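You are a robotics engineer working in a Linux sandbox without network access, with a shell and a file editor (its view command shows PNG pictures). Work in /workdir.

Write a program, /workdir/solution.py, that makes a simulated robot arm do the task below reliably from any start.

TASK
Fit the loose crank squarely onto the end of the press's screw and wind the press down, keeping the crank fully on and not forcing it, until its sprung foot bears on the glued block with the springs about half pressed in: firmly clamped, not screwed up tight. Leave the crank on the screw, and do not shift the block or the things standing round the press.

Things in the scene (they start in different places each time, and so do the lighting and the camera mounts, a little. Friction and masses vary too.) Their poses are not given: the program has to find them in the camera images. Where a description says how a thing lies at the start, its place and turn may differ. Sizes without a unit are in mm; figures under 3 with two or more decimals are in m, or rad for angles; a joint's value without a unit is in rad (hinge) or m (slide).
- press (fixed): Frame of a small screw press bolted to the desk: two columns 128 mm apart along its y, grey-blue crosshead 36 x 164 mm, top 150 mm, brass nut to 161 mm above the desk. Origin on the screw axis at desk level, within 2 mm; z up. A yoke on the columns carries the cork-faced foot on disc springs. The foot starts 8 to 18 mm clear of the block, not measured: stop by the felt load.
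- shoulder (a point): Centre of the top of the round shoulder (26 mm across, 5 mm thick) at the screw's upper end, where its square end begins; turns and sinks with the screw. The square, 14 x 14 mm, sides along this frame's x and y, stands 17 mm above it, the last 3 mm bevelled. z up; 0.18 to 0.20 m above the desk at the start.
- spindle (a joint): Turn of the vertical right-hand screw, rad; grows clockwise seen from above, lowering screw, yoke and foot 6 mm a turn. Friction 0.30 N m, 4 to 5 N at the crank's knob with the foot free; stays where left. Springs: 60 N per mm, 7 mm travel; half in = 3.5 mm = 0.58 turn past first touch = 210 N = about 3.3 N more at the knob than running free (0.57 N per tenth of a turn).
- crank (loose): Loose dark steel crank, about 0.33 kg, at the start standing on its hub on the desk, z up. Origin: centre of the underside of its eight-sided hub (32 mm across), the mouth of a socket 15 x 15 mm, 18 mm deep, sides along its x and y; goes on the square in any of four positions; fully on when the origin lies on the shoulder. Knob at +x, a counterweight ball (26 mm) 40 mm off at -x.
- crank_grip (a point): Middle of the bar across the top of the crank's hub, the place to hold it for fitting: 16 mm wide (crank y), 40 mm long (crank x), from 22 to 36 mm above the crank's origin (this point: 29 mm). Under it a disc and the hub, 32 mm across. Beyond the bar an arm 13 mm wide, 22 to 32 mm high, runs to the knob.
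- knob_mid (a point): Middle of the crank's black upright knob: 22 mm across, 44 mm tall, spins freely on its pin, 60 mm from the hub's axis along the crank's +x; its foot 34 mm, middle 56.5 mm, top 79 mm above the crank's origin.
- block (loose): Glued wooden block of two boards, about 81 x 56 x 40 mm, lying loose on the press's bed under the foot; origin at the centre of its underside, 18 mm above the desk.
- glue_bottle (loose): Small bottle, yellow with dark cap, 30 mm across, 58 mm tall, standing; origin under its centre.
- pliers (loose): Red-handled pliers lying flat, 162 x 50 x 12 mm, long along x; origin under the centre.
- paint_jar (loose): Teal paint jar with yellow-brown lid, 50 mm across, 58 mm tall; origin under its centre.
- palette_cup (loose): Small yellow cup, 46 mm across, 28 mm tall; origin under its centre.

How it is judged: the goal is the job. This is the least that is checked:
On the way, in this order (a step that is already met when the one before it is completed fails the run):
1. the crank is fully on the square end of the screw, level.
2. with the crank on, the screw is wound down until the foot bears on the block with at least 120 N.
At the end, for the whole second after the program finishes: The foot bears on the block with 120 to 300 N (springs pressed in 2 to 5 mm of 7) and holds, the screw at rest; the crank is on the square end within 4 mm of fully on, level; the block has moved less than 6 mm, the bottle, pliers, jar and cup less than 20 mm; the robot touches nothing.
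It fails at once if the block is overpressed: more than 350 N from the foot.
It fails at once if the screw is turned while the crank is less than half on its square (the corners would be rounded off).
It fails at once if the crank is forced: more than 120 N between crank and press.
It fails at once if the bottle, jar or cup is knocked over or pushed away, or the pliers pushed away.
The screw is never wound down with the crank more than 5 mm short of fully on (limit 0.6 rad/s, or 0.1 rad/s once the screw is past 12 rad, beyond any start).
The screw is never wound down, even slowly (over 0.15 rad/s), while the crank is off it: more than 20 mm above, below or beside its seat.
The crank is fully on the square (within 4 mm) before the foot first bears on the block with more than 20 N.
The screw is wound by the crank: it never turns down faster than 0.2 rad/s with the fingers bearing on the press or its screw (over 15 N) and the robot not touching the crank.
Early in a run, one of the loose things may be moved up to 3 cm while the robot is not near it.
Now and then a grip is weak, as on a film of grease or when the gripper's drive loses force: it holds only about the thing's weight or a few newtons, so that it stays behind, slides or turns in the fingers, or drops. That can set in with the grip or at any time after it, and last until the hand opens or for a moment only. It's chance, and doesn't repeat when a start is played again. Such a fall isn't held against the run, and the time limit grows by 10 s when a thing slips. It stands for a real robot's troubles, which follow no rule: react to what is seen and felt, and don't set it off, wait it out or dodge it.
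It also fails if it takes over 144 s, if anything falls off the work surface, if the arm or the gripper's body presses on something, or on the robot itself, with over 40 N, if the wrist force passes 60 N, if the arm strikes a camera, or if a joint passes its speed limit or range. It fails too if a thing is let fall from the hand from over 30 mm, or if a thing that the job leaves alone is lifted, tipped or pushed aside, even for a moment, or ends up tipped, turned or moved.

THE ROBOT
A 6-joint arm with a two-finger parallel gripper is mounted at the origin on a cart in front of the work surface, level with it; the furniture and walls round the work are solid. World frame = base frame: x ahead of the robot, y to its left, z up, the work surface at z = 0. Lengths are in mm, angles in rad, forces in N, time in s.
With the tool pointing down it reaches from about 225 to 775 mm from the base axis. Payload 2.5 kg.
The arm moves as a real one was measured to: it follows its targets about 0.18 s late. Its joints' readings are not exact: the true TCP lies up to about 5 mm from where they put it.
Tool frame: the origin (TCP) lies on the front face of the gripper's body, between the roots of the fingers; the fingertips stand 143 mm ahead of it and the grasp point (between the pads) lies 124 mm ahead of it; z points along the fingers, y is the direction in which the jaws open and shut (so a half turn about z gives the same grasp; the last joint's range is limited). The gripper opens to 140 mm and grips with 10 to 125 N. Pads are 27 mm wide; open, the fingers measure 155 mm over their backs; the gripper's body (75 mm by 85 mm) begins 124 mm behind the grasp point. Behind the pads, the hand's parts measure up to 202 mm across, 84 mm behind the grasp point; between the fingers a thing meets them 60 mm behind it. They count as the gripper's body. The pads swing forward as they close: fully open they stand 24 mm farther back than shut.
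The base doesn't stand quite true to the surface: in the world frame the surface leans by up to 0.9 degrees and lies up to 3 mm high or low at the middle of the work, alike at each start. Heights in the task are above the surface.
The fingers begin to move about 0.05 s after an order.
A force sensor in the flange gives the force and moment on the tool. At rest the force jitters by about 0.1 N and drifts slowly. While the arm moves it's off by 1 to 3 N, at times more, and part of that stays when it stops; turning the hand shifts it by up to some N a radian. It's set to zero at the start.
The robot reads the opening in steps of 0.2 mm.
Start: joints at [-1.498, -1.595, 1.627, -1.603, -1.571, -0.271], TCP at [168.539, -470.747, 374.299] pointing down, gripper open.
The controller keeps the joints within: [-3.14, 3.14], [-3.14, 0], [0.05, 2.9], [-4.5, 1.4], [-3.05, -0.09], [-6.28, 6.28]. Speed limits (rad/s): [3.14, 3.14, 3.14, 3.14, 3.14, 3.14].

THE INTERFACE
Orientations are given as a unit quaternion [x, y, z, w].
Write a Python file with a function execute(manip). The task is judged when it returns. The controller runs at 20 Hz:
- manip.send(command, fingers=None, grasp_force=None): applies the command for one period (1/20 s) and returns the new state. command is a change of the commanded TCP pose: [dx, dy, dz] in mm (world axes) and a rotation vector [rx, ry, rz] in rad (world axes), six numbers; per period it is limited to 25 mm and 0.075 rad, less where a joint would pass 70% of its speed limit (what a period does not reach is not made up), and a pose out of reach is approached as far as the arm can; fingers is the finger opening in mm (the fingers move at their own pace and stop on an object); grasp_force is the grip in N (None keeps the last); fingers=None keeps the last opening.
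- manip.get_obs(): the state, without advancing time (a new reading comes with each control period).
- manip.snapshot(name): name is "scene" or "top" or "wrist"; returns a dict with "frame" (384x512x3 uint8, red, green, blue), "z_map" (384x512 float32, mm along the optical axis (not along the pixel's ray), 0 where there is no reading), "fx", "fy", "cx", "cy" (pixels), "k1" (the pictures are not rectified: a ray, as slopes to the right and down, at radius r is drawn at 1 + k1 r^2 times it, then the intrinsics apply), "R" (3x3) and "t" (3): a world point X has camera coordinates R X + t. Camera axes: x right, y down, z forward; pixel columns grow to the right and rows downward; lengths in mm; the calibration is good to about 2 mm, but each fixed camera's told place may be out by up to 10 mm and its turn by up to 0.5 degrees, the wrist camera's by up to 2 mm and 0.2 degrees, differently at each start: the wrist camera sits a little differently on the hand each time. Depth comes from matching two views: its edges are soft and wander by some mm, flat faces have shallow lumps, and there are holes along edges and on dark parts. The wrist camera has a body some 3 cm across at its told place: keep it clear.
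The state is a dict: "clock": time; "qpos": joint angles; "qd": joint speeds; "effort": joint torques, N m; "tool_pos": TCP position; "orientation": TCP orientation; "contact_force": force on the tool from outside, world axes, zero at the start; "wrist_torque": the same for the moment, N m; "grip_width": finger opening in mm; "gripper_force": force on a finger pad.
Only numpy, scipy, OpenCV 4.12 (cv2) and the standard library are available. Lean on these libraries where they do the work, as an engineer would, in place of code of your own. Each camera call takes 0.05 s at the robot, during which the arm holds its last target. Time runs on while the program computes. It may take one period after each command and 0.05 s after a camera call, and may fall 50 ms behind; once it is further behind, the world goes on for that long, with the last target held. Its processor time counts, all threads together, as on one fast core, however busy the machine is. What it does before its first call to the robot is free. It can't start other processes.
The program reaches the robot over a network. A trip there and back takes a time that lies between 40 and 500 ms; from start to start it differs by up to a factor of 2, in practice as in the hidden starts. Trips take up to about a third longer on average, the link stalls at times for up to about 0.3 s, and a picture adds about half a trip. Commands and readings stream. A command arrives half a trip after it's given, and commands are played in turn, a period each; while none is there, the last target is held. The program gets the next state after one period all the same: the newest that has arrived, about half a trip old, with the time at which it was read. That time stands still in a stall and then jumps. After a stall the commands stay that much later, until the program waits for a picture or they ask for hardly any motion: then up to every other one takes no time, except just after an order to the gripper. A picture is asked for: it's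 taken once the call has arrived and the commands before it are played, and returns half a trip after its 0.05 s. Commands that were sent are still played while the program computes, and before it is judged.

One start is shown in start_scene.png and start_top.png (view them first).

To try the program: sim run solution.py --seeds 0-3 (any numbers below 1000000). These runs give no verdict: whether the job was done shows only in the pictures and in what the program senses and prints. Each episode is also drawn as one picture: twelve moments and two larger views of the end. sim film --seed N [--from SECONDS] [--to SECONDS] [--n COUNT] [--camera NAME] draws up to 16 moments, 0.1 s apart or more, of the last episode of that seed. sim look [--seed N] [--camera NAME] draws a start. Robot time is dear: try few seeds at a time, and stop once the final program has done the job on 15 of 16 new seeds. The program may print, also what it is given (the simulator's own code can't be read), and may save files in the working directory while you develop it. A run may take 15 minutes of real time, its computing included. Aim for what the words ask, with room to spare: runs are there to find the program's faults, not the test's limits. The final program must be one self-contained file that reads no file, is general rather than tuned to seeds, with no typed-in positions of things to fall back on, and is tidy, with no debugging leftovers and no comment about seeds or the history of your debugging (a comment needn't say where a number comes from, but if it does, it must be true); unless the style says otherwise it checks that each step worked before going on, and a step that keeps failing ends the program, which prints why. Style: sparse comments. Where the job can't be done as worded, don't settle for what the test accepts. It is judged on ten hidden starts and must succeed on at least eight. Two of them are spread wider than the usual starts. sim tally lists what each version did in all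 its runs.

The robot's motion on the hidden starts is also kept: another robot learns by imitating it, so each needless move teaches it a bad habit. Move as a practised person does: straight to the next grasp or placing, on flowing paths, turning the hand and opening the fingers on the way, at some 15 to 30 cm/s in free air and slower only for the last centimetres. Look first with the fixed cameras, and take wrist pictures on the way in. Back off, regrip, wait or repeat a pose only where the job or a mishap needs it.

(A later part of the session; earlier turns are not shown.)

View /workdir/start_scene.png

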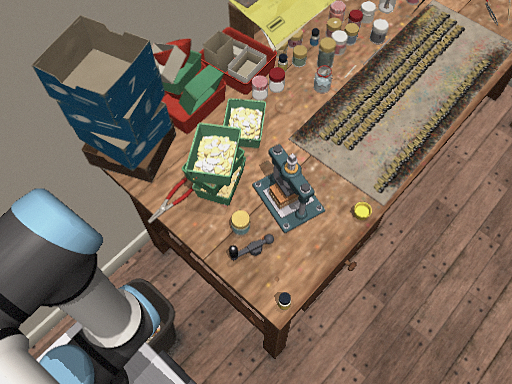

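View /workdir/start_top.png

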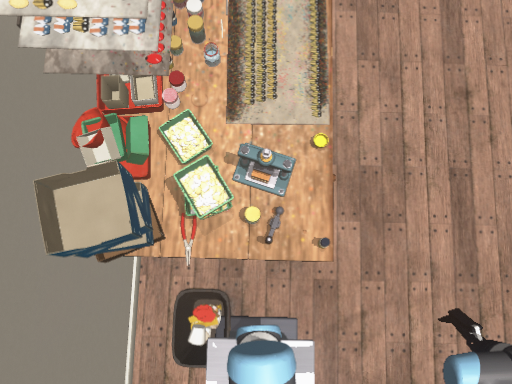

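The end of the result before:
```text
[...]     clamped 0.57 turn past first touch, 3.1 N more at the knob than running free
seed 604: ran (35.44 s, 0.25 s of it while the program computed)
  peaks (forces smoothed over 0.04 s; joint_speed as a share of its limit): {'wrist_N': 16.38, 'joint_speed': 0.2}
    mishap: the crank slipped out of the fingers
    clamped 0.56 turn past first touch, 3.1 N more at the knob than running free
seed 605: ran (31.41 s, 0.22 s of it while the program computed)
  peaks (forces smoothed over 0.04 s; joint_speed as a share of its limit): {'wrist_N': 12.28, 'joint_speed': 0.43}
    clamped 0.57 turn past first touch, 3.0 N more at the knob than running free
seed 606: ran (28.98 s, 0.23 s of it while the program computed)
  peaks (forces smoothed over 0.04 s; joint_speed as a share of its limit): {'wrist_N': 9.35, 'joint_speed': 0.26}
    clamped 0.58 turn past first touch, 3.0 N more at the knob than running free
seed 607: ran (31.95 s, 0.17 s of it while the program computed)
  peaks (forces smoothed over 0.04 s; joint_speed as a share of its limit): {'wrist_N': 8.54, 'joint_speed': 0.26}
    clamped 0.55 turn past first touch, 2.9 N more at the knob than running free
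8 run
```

```bash
cd /workdir; sim run solution.py --seeds 608-615 | grep -v -e drawn -e printed
```

```bash
cd /workdir; cat solution.py
```

```text
seed 608: ran (29.23 s, 0.29 s of it while the program computed)
  peaks (forces smoothed over 0.04 s; joint_speed as a share of its limit): {'wrist_N': 11.15, 'joint_speed': 0.32}
    clamped 0.57 turn past first touch, 3.1 N more at the knob than running free
seed 609: ran (28.73 s, 0.31 s of it while the program computed)
  peaks (forces smoothed over 0.04 s; joint_speed as a share of its limit): {'wrist_N': 12.98, 'joint_speed': 0.27}
    clamped 0.57 turn past first touch, 3.1 N more at the knob than running free
seed 610: ran (29.0 s, 0.32 s of it while the program computed)
  peaks (forces smoothed over 0.04 s; joint_speed as a share of its limit): {'wrist_N': 12.02, 'joint_speed': 0.3}
    clamped 0.57 turn past first touch, 3.1 N more at the knob than running free
seed 611: ran (29.07 s, 0.31 s of it while the program computed)
  peaks (forces smoothed over 0.04 s; joint_speed as a share of its limit): {'wrist_N': 9.73, 'joint_speed': 0.23}
    clamped 0.56 turn past first touch, 3.0 N more at the knob than running free
seed 612: ran (26.92 s, 0.21 s of it while the program computed)
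  peaks (forces smoothed over 0.04 s; joint_speed as a share of its limit): {'wrist_N': 10.18, 'joint_speed': 0.33}
    clamped 0.57 turn past first touch, 3.1 N more at the knob than running free
seed 613: ran (32.67 s, 0.25 s of it while the program computed)
  peaks (forces smoothed over 0.04 s; joint_speed as a share of its limit): {'wrist_N': 13.66, 'joint_speed': 0.22}
    clamped 0.61 turn past first touch, 3.0 N more at the knob than running free
seed 614: ran (31.06 s, 0.23 s of it while the program computed)
  peaks (forces smoothed over 0.04 s; joint_speed as a share of its limit): {'wrist_N': 12.86, 'joint_speed': 0.26}
    clamped 0.58 turn past first touch, 3.1 N more at the knob than running free
seed 615: ran (29.43 s, 0.28 s of it while the program computed)
  peaks (forces smoothed over 0.04 s; joint_speed as a share of its limit): {'wrist_N': 18.11, 'joint_speed': 0.27}
    clamped 0.56 turn past first touch, 3.0 N more at the knob than running free
8 run
```

```text
"""Fit the loose crank onto the press's screw and wind until the springs are half pressed in."""
from collections import deque, namedtuple

import cv2
import numpy as np
from scipy.interpolate import BPoly
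from scipy.ndimage import gaussian_filter1d, map_coordinates, median_filter
from scipy.optimize import least_squares
from scipy.signal.windows import tukey
from scipy.spatial import cKDTree
from scipy.spatial.transform import Rotation as Rot

DT = 0.05
X, Y, Z = np.eye(3)

# Hand and wrist camera, in the tool frame.
TIP = 143.0
PAD_HALF_WIDTH = 13.5
MOUNT_ROT = Rot.from_rotvec([-0.16744, -0.16759, 1.56534])
MOUNT_POS = np.array([71.9, 6.53, -79.36])
SIGHT_BIAS = np.array([0.0, 0.7, 0.0])  # measured: true less seen place of the screw ahead of the hand
MOMENT_ARM = 0.336  # m from the pads' contact to the point the wrist moment refers to

# Crank and screw.
KNOB_RADIUS = 60.0
SQUARE_HEIGHT = 17.0
SINK = 6.0 / (2 * np.pi)  # mm per rad
HALF_IN = 3.5 / SINK      # rad past first touch
LOAD_SLOPE = 0.9          # N at the knob per rad past first touch
MOST_WINDING = 27.0       # rad

# TCP heights: above the crank's origin for the grips, above the desk for travel.
BAR_GRIP = TIP + 25.0
KNOB_GRIP = TIP + 40.0
TRAVEL = BAR_GRIP + 232.0
BAR_OPENING, KNOB_OPENING = 36.0, 44.0
BAR_FORCE, KNOB_FORCE = 13.0, 18.0  # light, so that the crank slides in the pads before it is forced
LIFT_FORCE = 110.0
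PUSH_SPEED = 7.5  # mm/s
WIND_SPEED, WIND_ACCEL = 2.0, 5.0  # rad/s, rad/s^2
CORNER_CUT = 0.28  # mm per (rad/s)^2 by which the lagging arm shrinks the circle

# Places to look at the crank from, in the frame of the grip on it.
CLOSE_LOOKS = np.array([[-30, 0, -80], [-45, 15, -72], [-45, -15, -72], [-45, 30, -72], [-45, -30, -72]], float)
HIGH_LOOK = np.array([-30.0, 0.0, -160.0])

# A toppled crank is lifted by its knob and stood up with the hand leaning out to the robot's right.
PINCH = np.array([KNOB_RADIUS, 0.0, 58.0])
PINCH_REACH = TIP - 7.0
LEAN, LEAN_TOWARD = np.radians(73), -Y

CELL = 4.0
WORK_CENTRE, WORK_REACH = np.array([530.0, 0.0, 0.0]), 340.0

Pose = namedtuple("Pose", "pos rot")


class Mishap(Exception):
    """A step did not work and may be tried again."""


class GiveUp(Exception):
    """The job cannot go on."""


def wrap(angle, period=2 * np.pi):
    return (angle + period / 2) % period - period / 2


def about_z(angle):
    return Rot.from_rotvec(Z * angle)


def bearing(vector):
    return np.arctan2(vector[1], vector[0])


def heading(rot):
    return bearing(rot.apply(X))


def compose(a, b):
    return Pose(a.pos + a.rot.apply(b.pos), a.rot * b.rot)


def inverse(pose):
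    return Pose(-pose.rot.inv().apply(pose.pos), pose.rot.inv())


def local(pose, points):
    return (points - pose.pos) @ pose.rot.as_matrix()


# ---------------------------------------------------------------- vision

class View:
    """One picture with its calibration and point cloud."""

    def __init__(self, shot):
        self.rgb = shot["frame"].astype(np.float32)
        self.grey = self.rgb.mean(2)
        self.R = np.asarray(shot["R"])
        self.eye = -self.R.T @ np.asarray(shot["t"])
        self.focal = np.float32([shot["fx"], shot["fy"]])
        self.centre = np.float32([shot["cx"], shot["cy"]])
        self.k1 = float(shot["k1"])
        self.depth = depth = shot["z_map"]
        rows, cols = np.indices(depth.shape, dtype=np.float32)
        u, v = (cols - self.centre[0]) / self.focal[0], (rows - self.centre[1]) / self.focal[1]
        radius2, scale = u * u + v * v, 1.0
        for _ in range(4):
            scale = 1 / (1 + self.k1 * radius2 * scale * scale)
        self.rays = np.dstack([u * scale, v * scale, np.ones_like(u)]) @ self.R.astype(np.float32)
        self.points = self.eye + self.rays * depth[..., None]
        self.valid = depth > 0
        rot = Rot.from_matrix(self.R.T) * MOUNT_ROT.inv()
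        self.hand = Pose(self.eye - rot.apply(MOUNT_POS), rot)

    def shift(self, offset):
        self.eye = self.eye + offset
        self.points += offset

    def sample(self, points):
        seen = (points - self.eye) @ self.R.T
        slope = seen[..., :2] / seen[..., 2:]
        uv = slope * (1 + self.k1 * (slope ** 2).sum(-1, keepdims=True)) * self.focal + self.centre
        return map_coordinates(self.grey, [uv[..., 1], uv[..., 0]], order=1)

    def colourless(self):
        red, green, blue = np.moveaxis(self.rgb, -1, 0)
        return self.valid & (abs(red - blue) < 0.16 * green + 7) & (abs(green - blue) < 0.12 * green + 6)


class Desk:
    """The work surface's plane as one picture shows it."""

    def __init__(self, view):
        p = view.points[::4, ::4][view.valid[::4, ::4]]
        p = p[(abs(p - WORK_CENTRE) < [270, 300, 24]).all(1)]
        if len(p) < 200:
            raise GiveUp("the desk is not in view")
        for _ in range(6):
            design = np.c_[p[:, :2], np.ones(len(p))]
            plane = np.linalg.lstsq(design, p[:, 2], rcond=None)[0]
            error = abs(p[:, 2] - design @ plane)
            p = p[error < 3.2 * np.median(error)]
        norm = np.linalg.norm([*plane[:2], 1])
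        self.up = np.array([*-plane[:2], 1]) / norm
        self.offset = plane[2] / norm
        self.level = Rot.from_rotvec(np.cross(Z, self.up))

    def height(self, points):
        return points @ self.up - self.offset

    def above(self, point, height):
        return point + self.up * (height - self.height(point))

    def upright(self, yaw):
        return self.level * about_z(yaw)

    def downward(self, yaw):
        return self.upright(yaw) * Rot.from_rotvec(X * np.pi)


def camera_error(view, opening):
    """How far the wrist picture misplaces the fingertips, in the tool frame."""
    tip = TIP - 100 * (1 - np.sqrt(1 - (opening / 200 - 0.049) ** 2))
    across, along = np.meshgrid(np.arange(-5.0, 5.05, 0.1), np.linspace(-1, 1, 5))

    def edge(x, y):
        probe = np.stack([x, y, np.full_like(x, tip)], -1)
        profile = view.sample(view.hand.pos + probe @ view.hand.rot.as_matrix().T).mean(0)
        dark, light = profile[:4].mean(), profile[-4:].mean()
        return across[0, np.argmax(profile > (dark + light) / 2)] if light > 1.5 * dark + 8 else None

    def mean(found):
        return np.mean(found) if found else 0.0

    inner = [(s, edge(5 + 3 * along, s * (opening / 2 - across))) for s in (-1, 1)]
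    dy = mean([-s * e for s, e in inner if e is not None])
    front = [edge(PAD_HALF_WIDTH + across, dy + s * (opening / 2 + 3.5) + along) for s in (-1, 1)]
    return np.clip([mean([e for e in front if e is not None]), dy, 0.0], -4, 4)


def crank_distance(p):
    """Signed distance from points in the crank's frame to its surface."""
    x, y, z = p.T

    def solid(*gaps):
        return np.sqrt(sum(np.maximum(g, 0) ** 2 for g in gaps)) + np.minimum(np.maximum.reduce(gaps), 0)

    return np.minimum.reduce([
        solid(np.hypot(x, y) - 16.3, abs(z - 11) - 11),
        solid(abs(x) - 20, abs(y) - 8, abs(z - 29) - 7),
        solid(abs(x - 12) - 52, abs(y) - 6.5, abs(z - 27) - 5),
        solid(np.hypot(x - KNOB_RADIUS, y) - 11, abs(z - 56.5) - 22.5),
        np.sqrt((x + 40) ** 2 + y ** 2 + (z - 27) ** 2) - 13])


def thin(points, count):
    return points[::1 + len(points) // count]


def fit_crank(points, guess, axes):
    """Refine a crank pose, turning it only about the given axes of its own; returns pose and score."""
    axes = np.array(axes) / 50

    def posed(v):
        return compose(guess, Pose(v[:3], Rot.from_rotvec(v[3:] @ axes)))

    v = np.zeros(3 + len(axes))
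    for reach, scale in ((14, 3.0), (5, 1.0)):
        near = thin(points[abs(crank_distance(local(posed(v), points))) < reach], 900)
        if len(near) < 40:
            return guess, 0.0
        v = least_squares(lambda w: crank_distance(local(posed(w), near)), v,
                          loss="cauchy", f_scale=scale, max_nfev=12, ftol=1e-3).x
    p = local(posed(v), points)
    gap = abs(crank_distance(p))
    on = gap < 2.5
    both_ends = min((on & (p[:, 0] < -28)).sum(), (on & (p[:, 0] > 28)).sum()) > 0.02 * on.sum()
    return posed(v), both_ends * on.sum() / max((gap < 16).sum(), 1)


def best_guess(points, guesses):
    few = thin(points, 400)
    return max(guesses, key=lambda g: np.maximum(6 - abs(crank_distance(local(g, few))), 0).sum())


def contrast(inside, around):
    around = around & ~inside
    return inside / inside.sum() - around / around.sum()


def templates(shape, turns, reach):
    x, y = np.mgrid[-reach:reach + 1:CELL, -reach:reach + 1:CELL]
    return [(a, np.dstack(shape(x * np.cos(a) + y * np.sin(a), y * np.cos(a) - x * np.sin(a))).astype(np.float32))
            for a in np.radians(turns)]


def crosshead_shape(x, y):
    head = (abs(x) < 18) & (abs(y) < 82)
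    return contrast(head, (abs(x) < 50) & (abs(y) < 108)), head / head.sum()


def standing_shape(x, y):
    gap = crank_distance(np.c_[x.ravel(), y.ravel(), np.full(x.size, 22.0)]).reshape(x.shape)
    knob = np.hypot(x - KNOB_RADIUS, y) < 11
    body = (gap < 1.5) | knob
    return contrast(body, gap < 15), 0.4 * contrast(knob, body & (x < 30))


def lying_shape(side):
    def shape(x, y):
        p = np.c_[x.ravel(), np.zeros(x.size), 27 + side * y.ravel()]
        gap = crank_distance(p).reshape(x.shape)
        return contrast(gap < 1.5, gap < 15), -0.4 * (gap < 1.5) / (gap < 1.5).sum()
    return shape


CROSSHEAD = templates(crosshead_shape, range(-90, 90, 7), 120)
STANDING = templates(standing_shape, range(0, 360, 9), 88)
LYING = {side: templates(lying_shape(side), range(0, 360, 12), 96) for side in (-1, 1)}


def match(layers, shapes, centre, reach):
    """Best place and turn of a two-layer template in a plan view of two sets of points."""
    margin = len(shapes[0][1]) // 2
    size = 2 * (int(reach / CELL) + margin) + 1
    plan = np.zeros((size, size, 2), np.float32)
    for k, points in enumerate(layers):
        cells = np.round((points[:, :2] - centre[:2]) / CELL).astype(int) + size // 2
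        cells = cells[((cells >= 0) & (cells < size)).all(1)]
        plan[cells[:, 0], cells[:, 1], k] = 1
    found = []
    for turn, shape in shapes:
        _, score, _, (col, row) = cv2.minMaxLoc(cv2.matchTemplate(plan, shape, cv2.TM_CCORR))
        found.append((score, turn, row, col))
    score, turn, row, col = max(found)
    return score, centre + CELL * np.array([row + margin - size // 2, col + margin - size // 2, 0]), turn


def find_press(view, desk):
    height = desk.height(view.points)
    red, green, blue = np.moveaxis(view.rgb, -1, 0)
    high = view.valid & (height > 120) & (height < 230)
    paint = high & (height < 175) & (blue > 1.12 * red) & (blue > 0.93 * green)
    score, pos, turn = match([view.points[high], view.points[paint]], CROSSHEAD, WORK_CENTRE + 70 * X, 260)
    return Pose(desk.above(pos, 0), desk.upright(turn)) if score > 0.75 else None


def loose_steel(view, desk, press):
    """Colourless points low over the desk and outside the press."""
    points = view.points[view.colourless()]
    height = desk.height(points)
    in_press = (abs(local(press, points)[:, :2]) < [50, 85]).all(1)
    points = points[(height > 7) & (height < 90) & ~in_press]
    return points[abs(local(view.hand, points)[:, 2] - TIP / 2) > TIP / 2 + 6]


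def spot_standing(points, desk, centre, reach):
    score, pos, turn = match([points, points[desk.height(points) > 48]], STANDING, centre, reach)
    return Pose(desk.above(pos, 0), desk.upright(turn)) if score > 0.5 else None


def find_fallen(view, desk, press, centre, reach):
    """The crank's pose, standing, leaning or on its side, or None."""
    points = loose_steel(view, desk, press)
    guesses = [spot_standing(points, desk, centre, reach)]
    for side, shapes in LYING.items():
        _, pos, turn = match([points, points[desk.height(points) > 48]], shapes, centre, reach)
        rot = desk.upright(turn) * Rot.from_rotvec(-side * X * np.pi / 2)
        guesses.append(Pose(desk.above(pos, 14) - rot.apply(27 * Z), rot))
    fits = [fit_crank(points, guess, [X, Y, Z]) for guess in guesses if guess]
    crank, score = max(fits, key=lambda fit: fit[1])
    return crank if score > 0.62 else None


class DeskPlan:
    """Where the desk is bare, from a fixed camera's picture; the crank counts as absent."""

    def __init__(self, view, desk, crank):
        height = cv2.medianBlur(np.where(view.valid, desk.height(view.points), 0).astype(np.float32), 5)[::2, ::2]
        points, rays = view.points[::2, ::2], view.rays[::2, ::2]
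        on_plane = view.eye - rays * (desk.height(view.eye) / (rays @ desk.up))[..., None]
        taken = (abs(height) > 8) & (np.linalg.norm(on_plane - WORK_CENTRE, axis=-1) < 500)
        taken[taken] = crank_distance(local(crank, points[taken])) > 25
        self.taken = cKDTree(on_plane[taken][:, :2])
        self.tall = points[taken & (height > 75)]

    def clear_spot(self):
        """The place with most room for the crank and the leaning hand."""
        spots = WORK_CENTRE[:2] + np.mgrid[-100:101:10, -170:171:10].reshape(2, -1).T
        corridor = spots[:, None] + np.arange(0, 401, 50)[:, None] * LEAN_TOWARD[:2]
        leaning_room = cKDTree(self.tall[:, :2]).query(corridor)[0].min(1) - 30
        return np.r_[spots[np.minimum(self.taken.query(spots)[0], leaning_room).argmax()], 0]


def hand_room(hand, points):
    """Side clearance of the nearly shut hand coming down its own axis, overlooking a dozen stray points."""
    x, y, z = local(hand, points).T
    fingers = np.maximum(abs(x) - 17, abs(y) - np.interp(z, [-20, 0, 68, 78, 100], [64, 57, 49, 38, 26]))
    body = np.maximum.reduce([abs(x) - 38, abs(y) - 43, z - 5])
    camera = np.maximum(np.hypot(x - MOUNT_POS[0], y - MOUNT_POS[1]), z - MOUNT_POS[2]) - 18
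    gaps = np.minimum.reduce([fingers, body, camera])[z < TIP]
    return np.sort(np.r_[gaps, np.full(13, np.inf)])[12]


def clutter(view, desk, crank):
    """Points of whatever stands round the crank, from a wrist picture."""
    depth, kernel = np.where(view.valid, view.depth, np.float32(1e4)), np.ones((5, 5))
    smooth = view.valid & (cv2.dilate(view.depth, kernel) - cv2.erode(depth, kernel) < 25)
    p = view.points[::2, ::2][smooth[::2, ::2]]
    p = p[(desk.height(p) > 14) & (np.linalg.norm((p - crank.pos)[:, :2], axis=1) < 220)]
    own = (local(view.hand, p)[:, 2] < TIP + 8) & (abs(local(view.hand, p)[:, 0]) < 45)
    return p[~own & (crank_distance(local(crank, p)) > 12)]


def off_centre(held):
    """How far the gripped part of the bar lies from midway between the pads."""
    return Y * (held.pos + held.rot.apply(32 * Z))[1]


def measure_held(view, expected):
    """The crank's pose in the tool frame, or None if unclear."""
    p = local(view.hand, view.points[view.valid])
    x, y = abs(p[:, 0]), abs(p[:, 1])
    clear_of_fingers = y < np.where(x > 27, 14 + 55 * abs(expected.rot.apply(Z)[1]), 4.5)
    p = p[(p[:, 2] > 50) & (p[:, 2] < 195) & (x < 95) & clear_of_fingers]
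    if len(p) < 100:
< truncated lines 371-659 >
...      look = max(CLOSE_LOOKS, key=lambda look: min(room(look, self.plan.tall) + 15, room(look, self.clutter), 15))
            if room(look, self.clutter) < 4:
                return crank
        return self.look_at(crank, facing, look)

    def viewpoint(self, crank, facing, look):
        return compose(self.grip_pose(crank, facing), Pose(look, Rot.identity()))

    def look_at(self, crank, facing, look):
        arm = self.arm
        for last_try in (False, True):
            goal = self.viewpoint(crank, facing, look)
            level = max(self.desk.height(arm.pos), self.desk.height(goal.pos))
            over = self.desk.above(goal.pos, min(level + 0.4 * np.linalg.norm((goal.pos - arm.pos)[:2]), TRAVEL))
            arm.glide([arm.pos + 0.65 * (over - arm.pos), over, goal.pos], goal.rot, 280, fingers=BAR_OPENING)
            view = self.wrist_view(calibrate=True)
            if self.shoulder is None:
                self.desk = Desk(view)
            points = loose_steel(view, self.desk, self.press)
            guess = spot_standing(points, self.desk, crank.pos, 64)
            seen, score = fit_crank(points, guess, [Z]) if guess else (None, 0.0)
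            if self.tilt(crank) > 8 or (score < 0.88 and last_try):
                seen = find_fallen(view, self.desk, self.press, crank.pos, 100)
            elif score < 0.88:
                seen = None
            if seen:
                self.clutter = np.r_[self.clutter, clutter(view, self.desk, seen)]
                return seen
            # It may have shifted and be half hidden by a finger: centre on the part that shows.
            shifts = np.mgrid[-40:41:8, -40:41:8, 0:1].reshape(3, -1).T
            crank = best_guess(points, [Pose(crank.pos + shift, crank.rot) for shift in shifts])
            if last_try or len(points) < 200 or hand_room(self.viewpoint(crank, facing, look), self.plan.tall) < 20:
                raise Mishap("the crank is not where it was seen")

    def take(self, grip, force, widths, part):
        arm, back = self.arm, -grip.rot.apply(Z)
        room = hand_room(grip, self.clutter)
        if room < -2:
            raise GiveUp(f"the hand has no room to grip the crank's {part}")
        above = max((arm.pos - grip.pos) @ back, 70)
        if (grip.rot * arm.rot.inv()).magnitude() > 0.4:  # finish a large turn before going down among things
            arm.glide([grip.pos + back * above], grip.rot, fingers=BAR_OPENING)
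        arm.glide([grip.pos + back * 0.9 * above, grip.pos + back * 0.75 * above, grip.pos], grip.rot, 180,
                  (0.0, 0.6), BAR_OPENING + np.clip(2 * (room - 18), 0, 12))
        arm.hold(4)
        if not widths[0] < arm.close(force) < widths[1]:
            raise Mishap(f"the fingers closed to {arm.width:.0f} mm, not on the {part}")

    def pick(self, crank):
        """Grip the bar; returns the crank's pose in the tool frame."""
        grip = self.grip_pose(crank, heading(self.arm.rot))
        self.take(grip, BAR_FORCE, (9, 19), "bar")
        held = compose(inverse(grip), crank)
        return Pose(held.pos - off_centre(held), held.rot)

    def stand_up(self, crank):
        """Lift a toppled crank by its knob, swing the knob upright and set it down; returns its rough pose."""
        arm, desk, up = self.arm, self.desk, self.desk.up
        spot = desk.above(self.plan.clear_spot(), 0)
        self.take(self.grip_pose(crank, 0), LIFT_FORCE, (12, 25), "knob")
        plumb = desk.downward(bearing(-LEAN_TOWARD))
        high = desk.above(spot, PINCH_REACH + 320)
        lifted = arm.pos - arm.rot.apply(310 * Z)
        arm.glide([lifted, lifted, high], plumb, 150, (0.5, 1.0), watch=self.check_held)
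        leaning = plumb * Rot.from_rotvec(Y * LEAN)
        rest = np.pi / 2 - LEAN
        pinch = spot + LEAN_TOWARD * 40 + up * (PINCH[2] * np.cos(rest) + (KNOB_RADIUS + 16) * np.sin(rest) + 1)
        goal = pinch - leaning.apply(Z * PINCH_REACH)
        arm.glide([goal + up * 300, goal + up * 170, goal], leaning, 140, (0.0, 0.65), watch=self.check_held)
        arm.hold(8)
        arm.hold(10, 60.0)
        arm.glide([goal + up * 120, desk.above(spot, BAR_GRIP + 130)], plumb, 200, (0.25, 1.0))
        return Pose(spot, desk.upright(bearing(LEAN_TOWARD)))

    def search(self, crank):
        """Find the crank again after a mishap, given where it was last seen."""
        arm, desk = self.arm, self.desk
        lost_at = arm.measured().pos
        at_screw = self.shoulder and np.linalg.norm((lost_at - self.shoulder.pos)[:2]) < 45
        left_behind = np.linalg.norm(lost_at - self.grip_pose(crank, 0).pos) < 60
        arm.brake()
        if at_screw and desk.height(lost_at) > TIP + 150:
            crank = self.let_go_and_look()
            if crank:
                self.clutter = self.clutter[:0]
                return crank
        elif left_behind:
            arm.hold(4, BAR_OPENING)
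            return crank
        rot = desk.downward(heading(arm.rot))
        goal = desk.above(lost_at - rot.apply(20 * X), TRAVEL + 20)
        arm.glide([desk.above(arm.pos, TRAVEL + 20), goal], rot, turning=(0.3, 1.0))
        arm.hold(12, 140.0)
        for camera in ("wrist", "scene", "top"):
            view = self.wrist_view() if camera == "wrist" else arm.look(camera)
            crank = find_fallen(view, desk if camera == "wrist" else Desk(view), self.press, lost_at, 260)
            if crank:
                if camera == "wrist":
                    self.clutter = clutter(view, desk, crank)
                return crank
        raise GiveUp("the crank is lost from sight")

    def check_held(self):
        if self.arm.width < 5:
            raise Mishap("the crank slipped out of the fingers")

    def place(self, held):
        """Carry the crank to the screw and push it home; returns its pose there."""
        arm, desk = self.arm, self.desk
        knob_in_view = held.rot.apply(X)[0] > 0
        clear_sight = np.array([96.0, 24.0, 0.0] if knob_in_view else [84.0, 6.0, 0.0])
        yaw = heading(arm.rot)
        aside = wrap(bearing(self.press.pos - arm.pos) - bearing(arm.rot.apply(clear_sight)))
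        yaw += aside - np.clip(aside, -0.6, 0.6)
        for attempt in range(4):
            rot = desk.downward(yaw)
            screw = (self.shoulder or self.press).pos
            goal = desk.above(screw - rot.apply(clear_sight + attempt * 6 * (X + Y)), TRAVEL)
            over = desk.above(arm.pos, TRAVEL)
            out = arm.pos - arm.rot.apply(Z) * 0.75 * np.linalg.norm(over - arm.pos)
            arm.glide([out, over + 0.25 * (goal - over), goal], rot, turning=(0.4, 1.0), watch=self.check_held)
            arm.hold(2)
            view = self.wrist_view()
            self.check_held()
            in_hand, shoulder = measure_held(view, held), measure_screw(view, desk, screw)
            if not (in_hand and shoulder):
                print("mishap: no clear sight of the", "screw" if in_hand else "crank in the hand")
                continue
            # The pads centre the bar, so what it seems off centre by is the camera's error.
            skew = off_centre(in_hand)
            held = Pose(in_hand.pos - skew, in_hand.rot)
            self.shoulder = Pose(shoulder.pos + rot.apply(SIGHT_BIAS - skew), shoulder.rot)
            now = heading(rot * held.rot)
            seated = Pose(self.shoulder.pos, desk.upright(now + wrap(heading(shoulder.rot) - now, np.pi / 2)))
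            hand = self.push_home(compose(seated, inverse(held)))
            if hand:
                return compose(hand, held)
            print("mishap: the socket butted against the square")
            yaw = heading(arm.rot)
        raise GiveUp("the socket could not be brought onto the square")

    def push_home(self, hand):
        """Lower the socket over the square by feel; returns the hand's seated pose, or None if blocked."""
        arm, up = self.arm, self.desk.up
        home, lift = hand.pos, SQUARE_HEIGHT + 3
        over = home + up * max((arm.pos - home) @ up, lift + 12)
        arm.glide([over, over, home + up * lift], hand.rot, 170, turning=(0.0, 0.75), watch=self.check_held)
        free_force, free_moment = arm.mean("contact_force"), arm.mean("wrist_torque")
        for _ in range(300):
            self.check_held()
            felt = (arm.measured().pos - home) @ up
            if felt > SQUARE_HEIGHT + 1.5:
                free_force, free_moment = arm.mean("contact_force"), arm.mean("wrist_torque")
            push = (arm.state["contact_force"] - free_force) @ up
            if felt < 3 and push > 5:
                return Pose(home + up * felt, hand.rot)
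            if felt < -4 or (push > 13 and felt < SQUARE_HEIGHT / 2):
                raise Mishap("the crank did not seat at the expected height")
            if push > 13:
                break
            if 3 < felt < SQUARE_HEIGHT:
                side = np.cross(up, arm.state["wrist_torque"] - free_moment) / MOMENT_ARM
                home = home + 0.012 * (side - np.clip(side, -0.6, 0.6))
            # The readings come late and the socket may butt at any depth, so never run far ahead of them.
            lead = np.interp(felt, [1, 3.5, SQUARE_HEIGHT - 5, SQUARE_HEIGHT - 3], [1.5, 4.0, 4.0, 2.8])
            lift = min(lift, max(lift - PUSH_SPEED * DT, min(felt - lead, SQUARE_HEIGHT - 1.5)))
            arm.step(home + up * lift, hand.rot)
        arm.glide([home + up * (SQUARE_HEIGHT + 10)], speed=100, watch=self.check_held)
        return None

    def seat(self):
        return self.shoulder.pos - self.desk.up * SINK * self.turned

    def is_seated(self, crank):
        return bool(self.shoulder) and np.linalg.norm(crank.pos - self.seat()) < 3.5 and self.tilt(crank) < 6

    def let_go_and_look(self, ahead=60):
        """Open, rise clear of the knob, drawing back until the screw is in view; returns the crank's pose."""
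        arm, up = self.arm, self.desk.up
        if arm.width > 5:
            arm.hold(5, KNOB_OPENING)
        rot = self.desk.downward(heading(arm.rot))
        front = rot.apply(X)
        over = arm.pos + up * max((self.seat() - arm.pos) @ up + TIP + 105, 0)
        goal = over - front * max(ahead - (self.seat() - over) @ front, 0)
        arm.glide([over, over, goal], rot, 200, turning=(0.4, 1.0))
        return measure_on_screw(self.wrist_view(), self.desk, self.seat())

    def wind_down(self, crank):
        arm, gauge = self.arm, self.gauge
        self.zero_turn = heading(crank.rot)
        arm.hold(4, KNOB_OPENING)
        for _ in range(5):
            try:
                self.take_knob(crank)
                self.wind()
                crank = self.let_go_and_look(ahead=30)
            except Mishap as mishap:
                print("mishap:", mishap)
                crank = self.let_go_and_look()
            if crank is None or not self.is_seated(crank):
                crank = self.let_go_and_look(ahead=85)
            if crank is None or not self.is_seated(crank):
                raise GiveUp("the crank is no longer fully on the screw")
            self.turned += wrap(self.zero_turn - heading(crank.rot) - self.turned)
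            if gauge.touch and gauge.extra > 1.5 and self.turned > gauge.touch + HALF_IN - 0.7:
                print(f"clamped {(self.turned - gauge.touch) / (2 * np.pi):.2f} turn past first touch, "
                      f"{gauge.extra:.1f} N more at the knob than running free")
                return
        raise GiveUp("the winding keeps being interrupted")

    def spoke(self, turn):
        return self.desk.upright(self.zero_turn - turn).apply(X)

    def take_knob(self, crank):
        arm, up = self.arm, self.desk.up
        goal = crank.pos + self.spoke(self.turned) * KNOB_RADIUS + up * KNOB_GRIP
        above = (arm.pos - goal) @ up
        controls = [goal + up * above] * 2 if above > 40 else [(arm.pos + goal - up * above) / 2]
        arm.glide([*controls, goal], self.desk.downward(heading(arm.rot)), 170, fingers=KNOB_OPENING)
        arm.hold(2)
        if not 18 < arm.close(KNOB_FORCE) < 25:
            raise Mishap(f"the fingers closed to {arm.width:.0f} mm, not on the knob")

    def wind(self):
        """Circle the gripped knob clockwise until the springs are half in."""
        arm, up, gauge = self.arm, self.desk.up, self.gauge
        grip, free_force = arm.width, arm.mean("contact_force")
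        first = order = felt = self.turned
        centre = arm.pos - self.spoke(first) * KNOB_RADIUS + up * SINK * first
        radius, trouble = KNOB_RADIUS, None
        speed = slack = rise = 0.0
        for _ in range(600):
            offset = arm.measured().pos - centre
            advance = np.arctan2(offset @ self.spoke(felt + np.pi / 2), offset @ self.spoke(felt))
            felt += advance
            # The wrist moment shows the side forces on the knob far more steadily than the force reading.
            spoke, moment = self.spoke(felt), arm.state["wrist_torque"]
            load, outward = moment @ spoke / MOMENT_ARM, moment @ np.cross(spoke, up) / MOMENT_ARM
            upward = (arm.state["contact_force"] - free_force) @ up
            slack = slack + advance if load < 2 else 0.0
            if abs(arm.width - grip) > 2.5 or slack > 0.6:
                trouble = trouble or "the knob slipped in the fingers"
            elif max(abs(outward), abs(upward), load) > 25:
                trouble = trouble or "the crank binds"
            if not trouble:
                self.turned = felt
                if felt > first + 0.4 and load > 2 and abs(outward) < 11:
                    gauge.add(felt, load)
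                # Give way to steady side loads, so that the circle settles on the screw's axis.
                centre = centre + advance * 0.05 * outward * spoke
                radius += advance * 0.04 * outward
                rise = np.clip(rise + advance * 0.04 * (upward - np.clip(upward, -1, 5)), -1.5, 1.5)
            goal = max(gauge.touch + HALF_IN, first + 0.8) if gauge.touch else MOST_WINDING
            room = 0.0 if trouble else max(min(goal, felt + 3.0) - order, 0.0)
            wanted = min(WIND_SPEED, np.sqrt(1.6 * WIND_ACCEL * room), room / DT) if speed or room > 0.25 else 0.0
            speed = np.clip(wanted, speed - (2 if trouble else 1) * WIND_ACCEL * DT, speed + WIND_ACCEL * DT)
            if speed < 1e-3:
                speed = 0.0
                if trouble:
                    gauge.forget_after(max(self.turned - 0.7, first))
                    raise Mishap(trouble)
                if order - felt < 0.08:
                    break
            order += speed * DT
            reach = radius + CORNER_CUT * speed ** 2
            arm.step(centre + self.spoke(order) * reach + up * (rise - SINK * order), arm.rot)
        if not gauge.touch:
            self.let_go_and_look()
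            raise GiveUp("the foot was never felt to touch the block")


def execute(manip):
    try:
        Job(manip).run()
    except GiveUp as reason:
        print("stopped:", reason)
```

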